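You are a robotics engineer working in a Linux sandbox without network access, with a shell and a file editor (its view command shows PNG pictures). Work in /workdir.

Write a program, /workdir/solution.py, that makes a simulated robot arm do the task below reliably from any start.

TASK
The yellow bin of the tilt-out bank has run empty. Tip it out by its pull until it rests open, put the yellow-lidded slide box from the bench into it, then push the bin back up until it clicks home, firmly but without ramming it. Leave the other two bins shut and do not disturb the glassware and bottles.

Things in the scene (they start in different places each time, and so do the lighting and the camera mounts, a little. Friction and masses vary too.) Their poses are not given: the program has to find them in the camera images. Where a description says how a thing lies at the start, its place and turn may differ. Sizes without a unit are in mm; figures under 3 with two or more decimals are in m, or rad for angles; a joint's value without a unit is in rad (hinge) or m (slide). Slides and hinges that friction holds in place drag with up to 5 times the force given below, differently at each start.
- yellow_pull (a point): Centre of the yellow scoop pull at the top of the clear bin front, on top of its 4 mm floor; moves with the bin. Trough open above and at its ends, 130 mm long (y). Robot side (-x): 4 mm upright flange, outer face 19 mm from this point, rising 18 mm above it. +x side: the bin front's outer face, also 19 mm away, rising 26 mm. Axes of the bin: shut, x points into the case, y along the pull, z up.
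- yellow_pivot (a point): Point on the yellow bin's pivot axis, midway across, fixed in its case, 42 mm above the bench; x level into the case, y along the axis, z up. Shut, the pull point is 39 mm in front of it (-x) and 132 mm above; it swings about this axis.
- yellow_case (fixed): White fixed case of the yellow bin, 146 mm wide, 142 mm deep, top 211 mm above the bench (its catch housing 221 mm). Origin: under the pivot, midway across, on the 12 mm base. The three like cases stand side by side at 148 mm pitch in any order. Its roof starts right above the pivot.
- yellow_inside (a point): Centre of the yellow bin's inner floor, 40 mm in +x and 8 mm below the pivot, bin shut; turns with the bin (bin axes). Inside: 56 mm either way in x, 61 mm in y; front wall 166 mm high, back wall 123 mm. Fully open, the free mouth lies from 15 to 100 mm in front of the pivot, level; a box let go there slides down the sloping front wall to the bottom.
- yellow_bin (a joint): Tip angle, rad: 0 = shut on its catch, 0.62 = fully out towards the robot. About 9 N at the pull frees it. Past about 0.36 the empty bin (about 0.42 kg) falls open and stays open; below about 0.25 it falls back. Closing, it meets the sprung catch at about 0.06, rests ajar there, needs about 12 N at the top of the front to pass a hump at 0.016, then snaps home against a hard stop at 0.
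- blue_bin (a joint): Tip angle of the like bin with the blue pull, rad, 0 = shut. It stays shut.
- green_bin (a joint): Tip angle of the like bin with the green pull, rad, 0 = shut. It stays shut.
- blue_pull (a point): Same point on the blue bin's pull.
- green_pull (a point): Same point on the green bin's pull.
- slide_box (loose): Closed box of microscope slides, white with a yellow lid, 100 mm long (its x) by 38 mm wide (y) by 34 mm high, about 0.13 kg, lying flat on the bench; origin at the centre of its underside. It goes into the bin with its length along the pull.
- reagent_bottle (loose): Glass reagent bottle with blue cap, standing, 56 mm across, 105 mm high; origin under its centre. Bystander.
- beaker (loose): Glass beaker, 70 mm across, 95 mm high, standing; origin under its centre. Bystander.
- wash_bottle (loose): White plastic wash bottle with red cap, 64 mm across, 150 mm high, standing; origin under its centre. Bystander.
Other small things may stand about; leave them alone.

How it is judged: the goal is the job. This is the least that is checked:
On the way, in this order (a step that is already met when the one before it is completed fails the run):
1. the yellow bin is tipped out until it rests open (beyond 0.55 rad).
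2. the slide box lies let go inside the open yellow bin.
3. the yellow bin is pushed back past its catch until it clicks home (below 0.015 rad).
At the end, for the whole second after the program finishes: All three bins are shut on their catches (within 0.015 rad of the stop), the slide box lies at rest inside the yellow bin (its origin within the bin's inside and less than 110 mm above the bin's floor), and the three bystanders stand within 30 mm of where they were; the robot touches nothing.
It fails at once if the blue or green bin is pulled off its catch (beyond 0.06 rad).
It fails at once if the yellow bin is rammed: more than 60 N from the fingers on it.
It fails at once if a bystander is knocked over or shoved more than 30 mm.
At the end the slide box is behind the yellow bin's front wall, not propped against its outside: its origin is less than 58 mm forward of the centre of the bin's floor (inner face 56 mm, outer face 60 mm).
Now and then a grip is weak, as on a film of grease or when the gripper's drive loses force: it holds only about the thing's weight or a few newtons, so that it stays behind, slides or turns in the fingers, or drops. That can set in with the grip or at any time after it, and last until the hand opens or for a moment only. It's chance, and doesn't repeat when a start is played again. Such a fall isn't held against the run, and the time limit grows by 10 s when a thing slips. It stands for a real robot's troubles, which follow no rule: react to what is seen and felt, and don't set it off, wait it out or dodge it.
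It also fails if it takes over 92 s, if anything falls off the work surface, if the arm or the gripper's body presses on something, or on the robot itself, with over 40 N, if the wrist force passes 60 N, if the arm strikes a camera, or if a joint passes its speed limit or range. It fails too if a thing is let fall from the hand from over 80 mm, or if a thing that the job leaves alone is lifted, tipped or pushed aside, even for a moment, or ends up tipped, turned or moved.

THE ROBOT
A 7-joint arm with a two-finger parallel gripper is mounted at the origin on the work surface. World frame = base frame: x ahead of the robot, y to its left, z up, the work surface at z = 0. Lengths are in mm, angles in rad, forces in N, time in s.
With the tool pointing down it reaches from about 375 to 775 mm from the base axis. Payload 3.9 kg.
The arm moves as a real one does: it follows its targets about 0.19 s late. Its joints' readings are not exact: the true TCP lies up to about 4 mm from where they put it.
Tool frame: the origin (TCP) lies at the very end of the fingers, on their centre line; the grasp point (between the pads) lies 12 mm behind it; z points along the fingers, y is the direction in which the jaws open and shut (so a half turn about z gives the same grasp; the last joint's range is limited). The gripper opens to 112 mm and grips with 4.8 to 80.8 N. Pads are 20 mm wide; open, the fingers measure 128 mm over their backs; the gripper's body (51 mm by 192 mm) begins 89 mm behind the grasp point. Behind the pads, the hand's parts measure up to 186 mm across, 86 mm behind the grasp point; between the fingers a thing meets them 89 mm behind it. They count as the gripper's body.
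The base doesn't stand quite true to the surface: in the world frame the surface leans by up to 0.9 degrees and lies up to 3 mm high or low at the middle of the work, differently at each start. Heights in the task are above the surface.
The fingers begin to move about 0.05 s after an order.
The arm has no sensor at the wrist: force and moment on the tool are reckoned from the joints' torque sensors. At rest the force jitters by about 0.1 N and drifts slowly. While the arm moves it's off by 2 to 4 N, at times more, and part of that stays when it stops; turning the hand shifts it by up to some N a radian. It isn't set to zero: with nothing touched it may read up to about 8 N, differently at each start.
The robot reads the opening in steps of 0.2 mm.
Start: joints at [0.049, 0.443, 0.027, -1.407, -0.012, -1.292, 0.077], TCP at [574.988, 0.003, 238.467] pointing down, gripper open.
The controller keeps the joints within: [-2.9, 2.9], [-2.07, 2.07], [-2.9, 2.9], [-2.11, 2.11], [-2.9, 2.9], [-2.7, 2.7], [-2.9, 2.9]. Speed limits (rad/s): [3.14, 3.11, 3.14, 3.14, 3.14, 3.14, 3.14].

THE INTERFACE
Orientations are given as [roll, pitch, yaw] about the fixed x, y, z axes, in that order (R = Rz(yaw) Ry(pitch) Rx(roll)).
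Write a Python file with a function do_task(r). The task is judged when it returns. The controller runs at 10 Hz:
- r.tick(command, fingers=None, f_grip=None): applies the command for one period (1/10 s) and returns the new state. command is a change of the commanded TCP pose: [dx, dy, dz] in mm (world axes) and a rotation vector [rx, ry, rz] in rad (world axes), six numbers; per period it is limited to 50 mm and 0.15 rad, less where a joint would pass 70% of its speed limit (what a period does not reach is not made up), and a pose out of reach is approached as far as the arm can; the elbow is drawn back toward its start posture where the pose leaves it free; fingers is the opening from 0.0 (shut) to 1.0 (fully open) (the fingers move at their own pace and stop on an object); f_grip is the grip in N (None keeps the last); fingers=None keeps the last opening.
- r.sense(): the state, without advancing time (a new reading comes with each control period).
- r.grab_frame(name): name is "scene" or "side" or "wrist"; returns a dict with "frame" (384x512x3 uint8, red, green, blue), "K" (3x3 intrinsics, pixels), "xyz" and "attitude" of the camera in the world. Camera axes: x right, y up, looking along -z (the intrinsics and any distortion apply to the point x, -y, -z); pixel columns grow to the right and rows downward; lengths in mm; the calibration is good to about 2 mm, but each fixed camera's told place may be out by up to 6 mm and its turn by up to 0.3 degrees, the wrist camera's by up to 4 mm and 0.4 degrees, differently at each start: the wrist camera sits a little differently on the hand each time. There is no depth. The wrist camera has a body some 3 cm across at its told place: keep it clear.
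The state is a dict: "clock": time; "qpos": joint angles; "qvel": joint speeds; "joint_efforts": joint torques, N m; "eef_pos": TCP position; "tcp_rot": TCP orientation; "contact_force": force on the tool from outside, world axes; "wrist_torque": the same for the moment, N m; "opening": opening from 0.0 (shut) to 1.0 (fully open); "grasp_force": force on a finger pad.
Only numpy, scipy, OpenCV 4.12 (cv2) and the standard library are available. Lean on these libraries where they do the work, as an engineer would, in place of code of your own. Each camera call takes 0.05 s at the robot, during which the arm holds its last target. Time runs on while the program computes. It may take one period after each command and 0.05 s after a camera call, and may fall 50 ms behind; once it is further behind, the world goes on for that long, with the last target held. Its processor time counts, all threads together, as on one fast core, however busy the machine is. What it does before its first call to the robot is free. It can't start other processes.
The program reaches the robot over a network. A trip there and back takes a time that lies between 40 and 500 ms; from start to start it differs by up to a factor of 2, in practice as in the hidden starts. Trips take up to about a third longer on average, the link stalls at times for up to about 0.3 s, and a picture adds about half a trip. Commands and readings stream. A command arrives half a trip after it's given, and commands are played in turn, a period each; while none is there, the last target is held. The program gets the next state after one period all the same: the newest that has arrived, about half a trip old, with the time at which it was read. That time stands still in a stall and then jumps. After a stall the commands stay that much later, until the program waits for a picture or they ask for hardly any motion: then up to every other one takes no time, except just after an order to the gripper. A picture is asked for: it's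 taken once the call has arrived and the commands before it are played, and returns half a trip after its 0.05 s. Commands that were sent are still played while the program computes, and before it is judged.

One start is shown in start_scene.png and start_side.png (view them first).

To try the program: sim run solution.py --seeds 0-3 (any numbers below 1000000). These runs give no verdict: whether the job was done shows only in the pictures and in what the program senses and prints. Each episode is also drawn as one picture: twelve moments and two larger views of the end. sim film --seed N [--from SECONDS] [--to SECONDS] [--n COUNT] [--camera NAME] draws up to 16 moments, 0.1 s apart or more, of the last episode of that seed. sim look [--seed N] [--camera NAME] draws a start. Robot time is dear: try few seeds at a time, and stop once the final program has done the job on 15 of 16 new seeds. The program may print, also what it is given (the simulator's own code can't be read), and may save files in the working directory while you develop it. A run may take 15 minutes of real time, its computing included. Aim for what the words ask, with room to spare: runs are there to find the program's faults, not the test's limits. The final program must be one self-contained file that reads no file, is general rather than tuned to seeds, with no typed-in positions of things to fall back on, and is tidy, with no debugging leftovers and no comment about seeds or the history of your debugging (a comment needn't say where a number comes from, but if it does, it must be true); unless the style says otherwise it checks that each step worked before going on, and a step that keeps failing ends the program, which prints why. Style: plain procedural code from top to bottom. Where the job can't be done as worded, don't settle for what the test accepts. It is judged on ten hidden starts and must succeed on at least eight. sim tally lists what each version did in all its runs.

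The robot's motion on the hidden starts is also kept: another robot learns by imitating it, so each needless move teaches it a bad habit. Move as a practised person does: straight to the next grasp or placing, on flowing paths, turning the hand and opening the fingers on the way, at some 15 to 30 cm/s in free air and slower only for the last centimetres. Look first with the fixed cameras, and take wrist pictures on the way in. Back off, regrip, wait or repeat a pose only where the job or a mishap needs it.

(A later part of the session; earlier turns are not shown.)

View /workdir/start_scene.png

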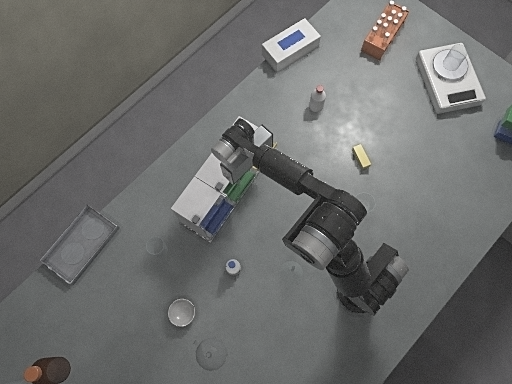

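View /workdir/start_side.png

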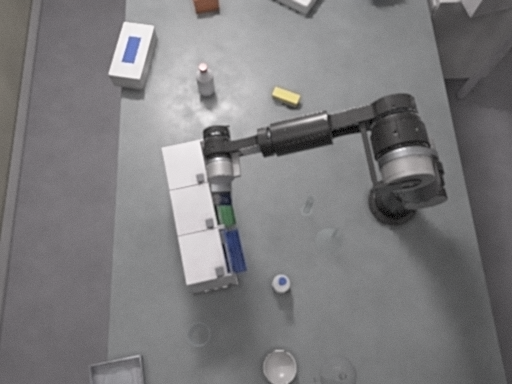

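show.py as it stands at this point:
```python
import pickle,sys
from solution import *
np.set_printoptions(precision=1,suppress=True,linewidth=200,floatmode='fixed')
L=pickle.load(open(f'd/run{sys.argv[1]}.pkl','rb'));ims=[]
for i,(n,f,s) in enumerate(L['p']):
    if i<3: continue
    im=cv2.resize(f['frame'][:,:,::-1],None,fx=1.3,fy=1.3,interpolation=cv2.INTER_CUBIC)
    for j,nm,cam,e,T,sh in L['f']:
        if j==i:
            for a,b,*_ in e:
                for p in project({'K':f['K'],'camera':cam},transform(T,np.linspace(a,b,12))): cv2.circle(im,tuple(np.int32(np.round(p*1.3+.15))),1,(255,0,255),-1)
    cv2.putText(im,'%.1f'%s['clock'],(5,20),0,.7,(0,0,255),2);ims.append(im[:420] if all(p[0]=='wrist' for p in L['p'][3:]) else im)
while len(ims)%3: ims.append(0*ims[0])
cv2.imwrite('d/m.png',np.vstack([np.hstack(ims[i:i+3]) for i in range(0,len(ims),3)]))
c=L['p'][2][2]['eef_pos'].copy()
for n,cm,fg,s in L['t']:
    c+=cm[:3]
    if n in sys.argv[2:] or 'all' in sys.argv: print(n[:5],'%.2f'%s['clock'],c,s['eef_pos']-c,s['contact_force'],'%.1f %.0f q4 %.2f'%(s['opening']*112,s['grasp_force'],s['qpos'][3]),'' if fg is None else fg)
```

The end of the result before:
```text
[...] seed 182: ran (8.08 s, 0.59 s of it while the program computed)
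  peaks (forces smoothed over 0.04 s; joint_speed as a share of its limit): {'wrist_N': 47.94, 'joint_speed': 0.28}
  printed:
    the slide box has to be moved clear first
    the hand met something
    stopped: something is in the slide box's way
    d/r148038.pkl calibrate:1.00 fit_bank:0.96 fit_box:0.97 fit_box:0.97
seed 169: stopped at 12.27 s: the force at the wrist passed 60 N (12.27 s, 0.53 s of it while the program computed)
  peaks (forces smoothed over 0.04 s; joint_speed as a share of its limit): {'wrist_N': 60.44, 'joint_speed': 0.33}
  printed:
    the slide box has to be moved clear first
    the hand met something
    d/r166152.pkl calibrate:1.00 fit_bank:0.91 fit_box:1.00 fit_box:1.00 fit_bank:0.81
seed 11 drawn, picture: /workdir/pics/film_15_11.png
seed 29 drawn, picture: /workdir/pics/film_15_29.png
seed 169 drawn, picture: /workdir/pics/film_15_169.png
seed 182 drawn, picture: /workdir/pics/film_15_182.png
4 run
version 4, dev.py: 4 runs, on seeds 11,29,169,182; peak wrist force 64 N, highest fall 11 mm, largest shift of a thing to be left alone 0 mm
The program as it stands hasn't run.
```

```bash
cd /workdir; python3 show.py 29 open_bin | sed -n '14,50p'; cp d/m.png d/a.png; echo; python3 show.py 182 all | tail -42; cp d/m.png d/b.png; echo; python3 show.py 169 all | tail -62; cp d/m.png d/c.png; python3 show.py 11; python3 -c "
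import cv2,numpy as np
cv2.imwrite('d/m.png',np.vstack([cv2.imread(f'd/{k}.png')[:840] for k in 'abcm']))"
```

View /workdir/d/m.png

```text
open_ 2.61 [477.4  11.1 187.5] [ 0.8 -0.0 29.1] [-0.8  1.2 -0.4] 64.9 0 q4 -1.72 
open_ 2.71 [477.4  11.1 183.9] [ 0.4  0.0 23.5] [-2.1  1.1 -0.9] 64.9 0 q4 -1.73 
open_ 2.81 [474.0  11.4 183.7] [ 3.6 -0.3 15.1] [-2.3  1.8  0.6] 64.9 0 q4 -1.74 
open_ 2.91 [469.1  11.8 183.4] [ 8.3 -0.7  8.1] [-2.0  2.4  1.0] 64.9 0 q4 -1.76 
open_ 3.00 [464.2  12.2 182.4] [12.6 -1.1  4.6] [-1.4  2.0 -0.4] 64.9 0 q4 -1.76 
open_ 3.11 [458.9  12.6 180.3] [15.0 -1.4  2.0] [-0.9  1.2 -1.3] 64.9 0 q4 -1.78 
open_ 3.19 [449.1  13.5 175.8] [23.3 -1.9  5.1] [ 7.3 -2.2 -0.0] 64.9 4 q4 -1.79 
open_ 3.28 [438.8  14.3 169.9] [31.6 -2.5 10.6] [ 9.8 -1.5 -9.9] 64.9 4 q4 -1.81 
open_ 3.41 [429.0  15.1 163.3] [30.2 -1.2 14.1] [ 0.4  1.1 -0.3] 64.9 0 q4 -1.85 
open_ 3.50 [419.8  15.9 155.8] [32.5 -1.3 18.4] [ 0.8  0.1 -0.8] 64.9 0 q4 -1.90 
open_ 3.60 [410.5  16.7 149.0] [32.7 -1.4 20.5] [0.2 2.6 0.8] 64.9 1 q4 -1.95 
open_ 3.71 [403.8  17.3 158.6] [28.3 -1.0  4.9] [-2.0  2.1 -0.3] 64.9 0 q4 -2.01 
open_ 3.80 [397.8  17.8 168.8] [ 25.1  -0.9 -11.1] [-0.5  1.6  1.0] 64.9 0 q4 -2.04 
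open_ 3.91 [391.9  18.3 179.1] [ 23.2  -1.7 -25.6] [-0.2  1.5  0.1] 64.9 0 q4 -2.05 
open_ 4.01 [386.5  18.7 188.4] [ 21.6  -1.9 -31.3] [ 0.4 -0.3 -1.5] 64.9 0 q4 -2.06 
open_ 4.11 [384.5  18.9 191.8] [ 16.5  -0.9 -26.1] [-0.3  0.5 -0.2] 64.9 0 q4 -2.06 
open_ 4.48 [388.3  18.6 191.5] [-2.8  0.7 -0.3] [-1.7  2.0 -0.3] 64.9 0 q4 -2.06 
open_ 4.57 [399.9  17.6 190.7] [-15.1   1.5   1.0] [-1.6  2.7 -0.2] 64.9 0 q4 -2.06 
open_ 4.65 [413.4  16.5 185.9] [-28.8   2.4   5.8] [-1.4  2.3 -0.3] 64.9 0 q4 -2.06 
open_ 4.78 [416.6  16.2 177.1] [-30.4   2.5  15.0] [-2.0  1.5  0.8] 64.9 0 q4 -2.06 
open_ 4.88 [417.6  16.1 169.3] [-21.7   2.9  22.5] [-1.6  0.2  0.9] 64.9 0 q4 -2.04 
open_ 4.98 [418.5  16.0 161.4] [-11.3   1.7  25.7] [0.9 0.3 1.6] 64.9 0 q4 -2.03 
open_ 5.06 [419.4  15.9 153.6] [-7.5  1.0 27.7] [-0.8  0.8 -1.5] 64.9 0 q4 -2.03 
open_ 5.18 [419.9  15.9 149.8] [-2.3  0.6 23.5] [-15.3   6.0  19.5] 64.9 10 q4 -2.03 
open_ 5.28 [419.4  15.9 153.6] [ 0.7  0.3 12.0] [-0.5  2.0  0.6] 64.9 0 q4 -2.04 
open_ 5.38 [418.5  16.0 161.4] [ 2.1 -0.2 -3.3] [-0.5  1.3 -0.4] 64.9 0 q4 -2.05 
open_ 5.48 [417.6  16.1 169.3] [  2.5  -1.0 -15.5] [-0.4  1.9 -1.4] 64.9 0 q4 -2.05 
open_ 5.58 [416.6  16.2 177.1] [  3.3  -1.8 -23.5] [ 0.9  0.9 -1.1] 64.9 0 q4 -2.05 
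open_ 5.67 [413.4  16.5 185.9] [  3.5  -2.8 -31.2] [-1.0  1.9 -2.1] 64.9 0 q4 -2.05 
open_ 5.74 [399.9  17.6 190.7] [ 15.9  -3.5 -31.0] [-2.8  1.1 -1.1] 64.9 0 q4 -2.04 
open_ 6.14 [403.0  17.3 190.6] [3.0 0.8 1.0] [-0.2  0.5  1.8] 64.9 0 q4 -2.03 
open_ 6.26 [412.1  16.6 189.6] [-9.4  1.6  2.5] [-0.6  0.2  0.9] 64.9 0 q4 -2.03 
open_ 6.34 [417.9  16.1 181.5] [-16.1   1.9  10.3] [-0.5  0.4  1.5] 64.9 0 q4 -2.03 
open_ 6.42 [419.0  16.0 174.3] [-17.2   1.9  17.5] [-0.9  0.6  1.6] 64.9 0 q4 -2.03 
open_ 6.54 [419.9  15.9 167.3] [-14.5   2.2  22.9] [-1.3 -0.2  1.1] 64.9 0 q4 -2.03 
open_ 6.66 [420.7  15.8 160.3] [-7.2  1.5 23.7] [-0.4 -0.1 -0.4] 64.9 0 q4 -2.02 
open_ 6.76 [421.6  15.8 153.4] [-2.6  0.9 24.6] [-0.4 -0.5  1.2] 64.9 0 q4 -2.02 

pick_ 1.94 [ 520.9 -100.6  241.9] [29.6 53.2  0.8] [3.6 2.5 1.9] 112.0 0 q4 -1.47 
pick_ 1.94 [ 514.3 -112.9  241.8] [36.2 65.5  0.9] [3.6 2.5 1.9] 112.0 0 q4 -1.47 
pick_ 2.25 [ 507.7 -125.1  241.8] [24.5 43.3  1.4] [2.6 0.3 0.6] 112.0 0 q4 -1.51 
pick_ 2.34 [ 501.1 -137.4  241.7] [29.2 52.1  1.3] [4.9 2.7 2.6] 112.0 0 q4 -1.52 
pick_ 2.45 [ 494.5 -149.7  241.6] [31.9 57.2  1.0] [4.1 1.5 1.7] 112.0 0 q4 -1.53 
pick_ 2.54 [ 487.9 -162.0  241.6] [33.3 59.6  1.0] [4.2 0.4 1.0] 112.0 0 q4 -1.54 
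pick_ 2.65 [ 481.3 -174.2  241.5] [33.1 59.0  1.2] [ 3.9 -0.1  1.0] 112.0 0 q4 -1.55 
pick_ 2.74 [ 474.7 -186.5  241.4] [33.8 60.1  1.2] [ 5.1 -0.4  1.1] 112.0 0 q4 -1.56 
pick_ 2.85 [ 468.2 -198.8  241.3] [33.4 59.1  1.3] [5.7 0.6 2.3] 112.0 0 q4 -1.57 
pick_ 2.94 [ 461.6 -211.0  241.3] [34.0 60.0  1.3] [5.7 0.6 1.7] 112.0 0 q4 -1.57 
pick_ 3.03 [ 455.0 -223.3  241.2] [34.6 61.0  1.3] [ 6.3 -1.8  2.0] 112.0 0 q4 -1.58 
pick_ 3.15 [ 448.4 -235.6  240.8] [33.5 58.9  1.6] [ 4.3 -2.5  2.7] 112.0 0 q4 -1.59 
pick_ 3.23 [ 442.1 -247.8  238.8] [34.9 61.8  3.6] [ 6.2 -1.1  2.8] 112.0 0 q4 -1.59 
pick_ 3.35 [ 436.2 -259.9  234.2] [32.6 58.6  8.2] [ 6.2 -3.3  0.4] 112.0 0 q4 -1.60 
pick_ 3.45 [ 431.0 -271.9  225.1] [31.4 58.3 17.4] [ 5.2 -2.4  1.5] 112.0 0 q4 -1.60 
pick_ 3.52 [ 427.3 -283.3  205.9] [30.2 60.4 36.9] [ 4.4 -3.6  1.9] 112.0 0 q4 -1.60 
pick_ 3.63 [ 428.2 -288.3  179.1] [22.5 52.0 64.1] [ 5.7 -4.5  1.3] 112.0 0 q4 -1.60 
pick_ 3.75 [ 432.0 -288.0  152.0] [12.0 37.3 89.5] [ 4.9 -3.6  1.9] 112.0 0 q4 -1.60 
pick_ 3.85 [ 435.8 -287.2  126.2] [  3.1  24.4 108.5] [ 4.4 -5.3  3.9] 112.0 0 q4 -1.61 
pick_ 3.95 [ 438.6 -286.7  107.3] [ -3.4  12.3 113.6] [ 2.9 -5.2  4.5] 112.0 0 q4 -1.63 
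pick_ 4.05 [ 440.3 -286.3   96.0] [ -7.7   2.0 104.1] [ 2.0 -7.5  4.8] 112.0 0 q4 -1.65 
pick_ 4.15 [ 440.9 -286.2   92.1] [-7.6 -2.9 83.3] [ 3.7 -6.9  2.4] 112.0 0 q4 -1.68 
pick_ 4.63 [ 441.9 -285.8   89.1] [-0.0 -1.5  8.8] [ 4.4 -5.8  1.4] 112.0 0 q4 -1.76 
pick_ 4.72 [ 445.0 -284.6   80.1] [-3.4 -2.5 15.6] [ 2.6 -5.3  2.0] 112.0 0 q4 -1.76 
pick_ 4.83 [ 449.8 -282.8   66.3] [-7.9 -4.1 27.4] [ 2.6 -4.8  2.9] 112.0 0 q4 -1.76 
pick_ 4.93 [ 453.7 -281.5   51.7] [-10.0  -4.4  37.3] [ 2.3 -4.9  3.4] 112.0 0 q4 -1.77 
pick_ 5.03 [ 455.9 -281.1   37.8] [-9.7 -3.8 43.2] [ 3.7 -6.3  1.9] 112.0 0 q4 -1.77 
pick_ 5.13 [ 457.1 -280.9   29.4] [-7.6 -2.9 38.1] [ 3.8 -5.7  1.5] 112.0 0 q4 -1.78 
pick_ 5.22 [ 458.2 -280.8   22.3] [-5.7 -1.5 32.2] [ 3.3 -6.1  1.5] 112.0 0 q4 -1.79 
pick_ 5.33 [ 459.3 -280.6   15.3] [-4.3 -0.6 25.5] [ 3.4 -6.1  0.2] 112.0 0 q4 -1.79 
pick_ 5.43 [ 459.7 -280.5   12.1] [-3.3 -0.4 19.2] [ 3.2 -6.1  2.1] 112.0 0 q4 -1.80 
pick_ 5.53 [ 459.7 -280.5   12.1] [-1.7 -0.3 11.7] [ 1.8 -5.0  2.6] 112.0 0 q4 -1.80 
pick_ 5.63 [ 459.7 -280.5   12.1] [-0.5  0.4  5.6] [ 2.7 -4.8  2.1] 112.0 0 q4 -1.81 0.0
pick_ 5.72 [ 459.7 -280.5   12.1] [0.0 0.6 2.3] [ 2.4 -6.7  0.8] 111.5 0 q4 -1.81 
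pick_ 5.83 [ 459.7 -280.5   12.1] [0.1 0.2 1.0] [ 1.3 -7.3  2.4] 102.3 1 q4 -1.81 
pick_ 5.92 [ 459.7 -280.5   12.1] [ 0.3 -0.1  0.7] [-4.0  1.6 47.7] 99.7 35 q4 -1.81 
set_d 6.14 [ 459.2 -280.6   16.0] [ 1.0 -0.1 -3.2] [-5.8  1.8 48.2] 99.7 35 q4 -1.81 
set_d 6.25 [ 457.4 -280.9   27.5] [  2.8   0.1 -14.7] [-5.0  1.3 45.1] 99.7 35 q4 -1.81 
set_d 6.36 [ 454.0 -283.2   44.4] [  6.2   2.5 -31.5] [ 2.5 -5.1 15.0] 99.7 35 q4 -1.82 
set_d 6.46 [ 457.4 -280.9   27.5] [  1.0   0.1 -13.0] [ 3.1 -6.7 -1.5] 99.7 35 q4 -1.82 
set_d 6.56 [ 459.2 -280.6   16.0] [-3.5  1.1  7.8] [ 1.5 -5.6  0.1] 99.7 35 q4 -1.82 
set_d 6.66 [ 459.7 -280.5   12.1] [-4.0 -0.9 19.7] [ 3.4 -8.4  1.6] 99.7 35 q4 -1.82 

pick_ 5.58 [491.5 227.1   8.8] [-0.2 -0.2  2.8] [-2.6 -3.0 -3.0] 112.0 0 q4 -1.80 
pick_ 5.69 [491.5 227.1   8.8] [-0.7 -0.5  0.7] [-3.1 -2.3 -3.3] 102.3 0 q4 -1.80 
pick_ 5.79 [491.5 227.1   8.8] [-0.9 -0.5  0.6] [-1.8 -1.5  4.4] 99.7 35 q4 -1.80 
set_d 6.00 [491.5 227.1  12.4] [-1.2 -0.7 -3.1] [-1.5 -1.4  7.1] 99.7 35 q4 -1.80 
set_d 6.10 [491.5 227.1  23.2] [ -1.2  -0.7 -13.9] [-1.3 -1.8  4.1] 99.7 35 q4 -1.80 
set_d 6.20 [491.4 228.6  39.6] [ -1.5  -2.3 -30.2] [-3.2 -3.5 -4.4] 99.7 35 q4 -1.80 
set_d 6.30 [490.0 243.9  53.0] [ -1.8 -18.2 -41.7] [-3.9 -3.6 -6.0] 99.7 35 q4 -1.79 
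set_d 6.39 [487.5 270.0  53.8] [  0.7 -44.0 -33.4] [-4.2 -5.1 -4.2] 99.7 35 q4 -1.79 
set_d 6.48 [485.2 294.7  53.4] [  4.6 -63.6 -18.9] [-3.0 -6.1 -4.3] 99.7 35 q4 -1.77 
set_d 6.58 [484.0 307.9  43.2] [  6.4 -63.1   3.2] [-3.8 -5.6 -2.7] 99.7 35 q4 -1.75 
set_d 6.67 [484.0 308.0  32.4] [  6.0 -44.0  21.0] [-3.4 -5.6 -4.3] 99.7 35 q4 -1.72 
set_d 6.80 [484.0 308.0  28.8] [  4.5 -17.0  26.0] [-3.2 -1.8 -3.7] 99.7 35 q4 -1.69 
set_d 6.90 [484.0 308.0  25.4] [-0.2 -5.2 20.6] [-3.6 -2.8 -5.0] 99.7 35 q4 -1.68 
set_d 7.00 [484.0 308.0  18.0] [-1.6 -1.9 18.2] [-4.2 -3.1 -4.3] 99.7 35 q4 -1.68 
set_d 7.10 [484.0 308.0  13.8] [-0.7 -1.7 16.4] [-3.7 -4.0 -4.9] 99.7 35 q4 -1.68 
set_d 7.20 [484.0 308.0  11.0] [ 0.6 -1.1 14.3] [-3.7 -3.4 -3.7] 99.7 35 q4 -1.68 
set_d 7.30 [484.0 308.0   8.8] [ 1.4 -0.1 11.4] [-4.0 -3.1 -3.7] 99.7 35 q4 -1.68 
set_d 7.40 [484.0 308.0   8.8] [1.8 0.6 7.2] [-3.7 -4.3 -3.2] 99.7 35 q4 -1.68 
set_d 7.50 [484.0 308.0   8.8] [2.0 0.9 4.2] [-4.5 -4.0 -3.4] 99.7 35 q4 -1.68 1.0
set_d 7.59 [484.0 308.0   8.8] [1.5 0.8 2.3] [-4.6 -3.8 -2.1] 100.6 0 q4 -1.68 
set_d 7.70 [484.0 308.0   8.8] [1.0 0.4 1.3] [-4.2 -3.4 -2.4] 109.6 0 q4 -1.68 
set_d 7.79 [484.0 308.0   8.8] [0.7 0.3 1.0] [-4.3 -4.0 -2.6] 111.8 0 q4 -1.68 
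open_ 7.89 [484.0 308.0  13.8] [ 0.3  0.0 -4.3] [-4.5 -3.5 -2.8] 112.0 0 q4 -1.68 0.58
open_ 8.00 [484.0 308.0  24.5] [ -0.2  -0.2 -15.3] [-3.8 -3.9 -3.3] 110.6 0 q4 -1.68 
open_ 8.10 [484.0 308.0  43.8] [ -0.5  -0.3 -34.5] [-4.1 -3.3 -2.3] 100.4 0 q4 -1.68 
open_ 8.20 [484.0 308.0  70.1] [ -3.3  -2.1 -59.3] [-3.5 -4.0 -5.3] 99.7 35 q4 -1.68 
open_ 8.30 [484.0 308.0  97.7] [ -3.5  -2.4 -75.4] [-2.4 -2.8 -6.3] 99.7 35 q4 -1.67 
open_ 8.39 [484.0 308.0 125.3] [ -2.2  -1.6 -84.7] [-3.7 -3.7 -6.1] 99.7 35 q4 -1.66 
open_ 8.50 [484.0 308.0 152.9] [ -1.5  -1.1 -86.2] [-3.7 -4.4 -3.6] 99.7 35 q4 -1.64 
open_ 8.59 [484.0 308.0 180.5] [ -1.0  -0.9 -89.5] [-4.6 -3.9 -3.7] 99.7 35 q4 -1.62 
open_ 8.70 [484.1 307.8 208.0] [ -0.7  -0.6 -87.6] [-3.3 -4.5 -5.8] 99.7 35 q4 -1.59 
open_ 8.78 [486.7 303.6 233.9] [ -3.1   3.6 -90.5] [-3.8 -3.9 -4.8] 99.7 35 q4 -1.56 
open_ 8.90 [491.4 296.0 239.1] [ -7.5  11.0 -63.6] [-3.5 -3.5 -5.7] 99.7 35 q4 -1.52 
open_ 8.99 [496.0 288.5 239.1] [-12.0  19.0 -38.9] [-5.6 -4.4 -3.1] 99.7 35 q4 -1.48 
open_ 9.10 [500.6 281.0 239.1] [-13.6  23.1 -16.7] [-3.8 -4.1 -2.9] 99.7 35 q4 -1.44 
open_ 9.20 [505.3 273.5 239.1] [-14.0  22.9  -7.3] [-2.8 -4.0 -4.2] 99.7 35 q4 -1.42 
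open_ 9.30 [509.9 265.9 239.1] [-14.4  22.7  -2.5] [-5.2 -2.2 -2.3] 99.7 35 q4 -1.41 
open_ 9.39 [514.6 258.4 239.1] [-14.9  23.5   1.0] [-4.8 -2.5 -4.2] 99.7 35 q4 -1.40 
open_ 9.50 [519.2 250.9 239.1] [-14.5  23.0   2.7] [-4.0 -1.4 -5.3] 99.7 35 q4 -1.39 
open_ 9.60 [523.8 243.3 239.1] [-14.6  23.0   2.8] [-5.0 -2.0 -5.8] 99.7 35 q4 -1.39 
open_ 9.69 [528.5 235.8 239.1] [-15.2  23.9   2.7] [-5.2 -1.7 -5.0] 99.7 35 q4 -1.38 
open_ 9.80 [533.1 228.3 239.1] [-15.2  24.1   2.8] [-4.7 -1.8 -3.5] 99.7 35 q4 -1.37 
open_ 9.90 [537.8 220.8 239.1] [-15.7  25.2   2.8] [-5.5 -0.8 -5.5] 99.7 35 q4 -1.37 
open_ 9.99 [542.4 213.2 239.1] [-16.7  27.2   2.8] [-5.2 -0.2 -3.7] 99.7 35 q4 -1.36 
open_ 10.10 [547.0 205.7 239.1] [-16.5  27.3   2.8] [-4.7 -1.2 -5.2] 99.7 35 q4 -1.35 
open_ 10.19 [551.7 198.2 239.1] [-16.9  28.0   2.8] [-5.3  0.3 -5.2] 99.7 35 q4 -1.34 
open_ 10.30 [556.3 190.6 239.1] [-16.4  27.5   2.8] [-5.3 -0.5 -3.7] 99.7 35 q4 -1.33 
open_ 10.39 [561.0 183.1 239.1] [-16.7  28.1   2.8] [-4.2  1.5 -4.0] 99.7 35 q4 -1.32 
open_ 10.50 [565.6 175.6 239.1] [-16.3  27.6   2.8] [-2.1 -1.2 -3.8] 99.7 35 q4 -1.31 
open_ 10.60 [570.2 168.1 239.1] [-16.2  27.6   2.8] [-3.1  2.1 -5.1] 99.7 35 q4 -1.30 
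open_ 10.70 [574.6 161.0 239.1] [-16.1  27.5   2.8] [-5.1 -0.5 -4.1] 99.7 35 q4 -1.29 
open_ 10.80 [577.7 155.9 239.1] [-14.6  25.3   2.8] [-2.7  1.2 -3.0] 99.7 35 q4 -1.28 
open_ 10.88 [579.1 153.7 239.1] [-12.2  21.5   2.8] [-2.7  1.4 -3.0] 99.7 35 q4 -1.28 
open_ 10.88 [580.5 151.4 239.1] [-13.6  23.7   2.8] [-2.7  1.4 -3.0] 99.7 35 q4 -1.28 
open_ 11.47 [581.3 151.6 235.7] [-1.5 -0.0  5.2] [-1.2  0.7 -4.3] 99.7 35 q4 -1.25 
open_ 11.57 [583.6 152.0 225.4] [-3.5 -0.7 14.7] [-0.9  0.2 -3.8] 99.7 35 q4 -1.25 
open_ 11.67 [585.0 152.3 213.4] [-4.7 -0.2 25.5] [-1.2 -0.0 -4.4] 99.7 35 q4 -1.25 
open_ 11.77 [585.2 152.3 205.1] [-2.1  0.4 30.1] [-1.4  0.4 -3.9] 99.7 35 q4 -1.25 
open_ 11.85 [585.2 152.3 197.6] [-0.9  0.4 29.6] [-1.1  0.1 -3.2] 99.7 35 q4 -1.26 
open_ 11.97 [585.2 152.3 190.1] [-0.4  0.1 25.2] [-2.9  0.2 -4.2] 99.7 35 q4 -1.28 
open_ 12.07 [585.2 152.3 182.6] [-0.2 -0.1 24.8] [-7.4  2.6 25.0] 99.7 35 q4 -1.30 
open_ 12.17 [585.2 152.3 190.1] [-1.0 -0.2 12.7] [-14.2   0.8  27.7] 99.7 35 q4 -1.31
```

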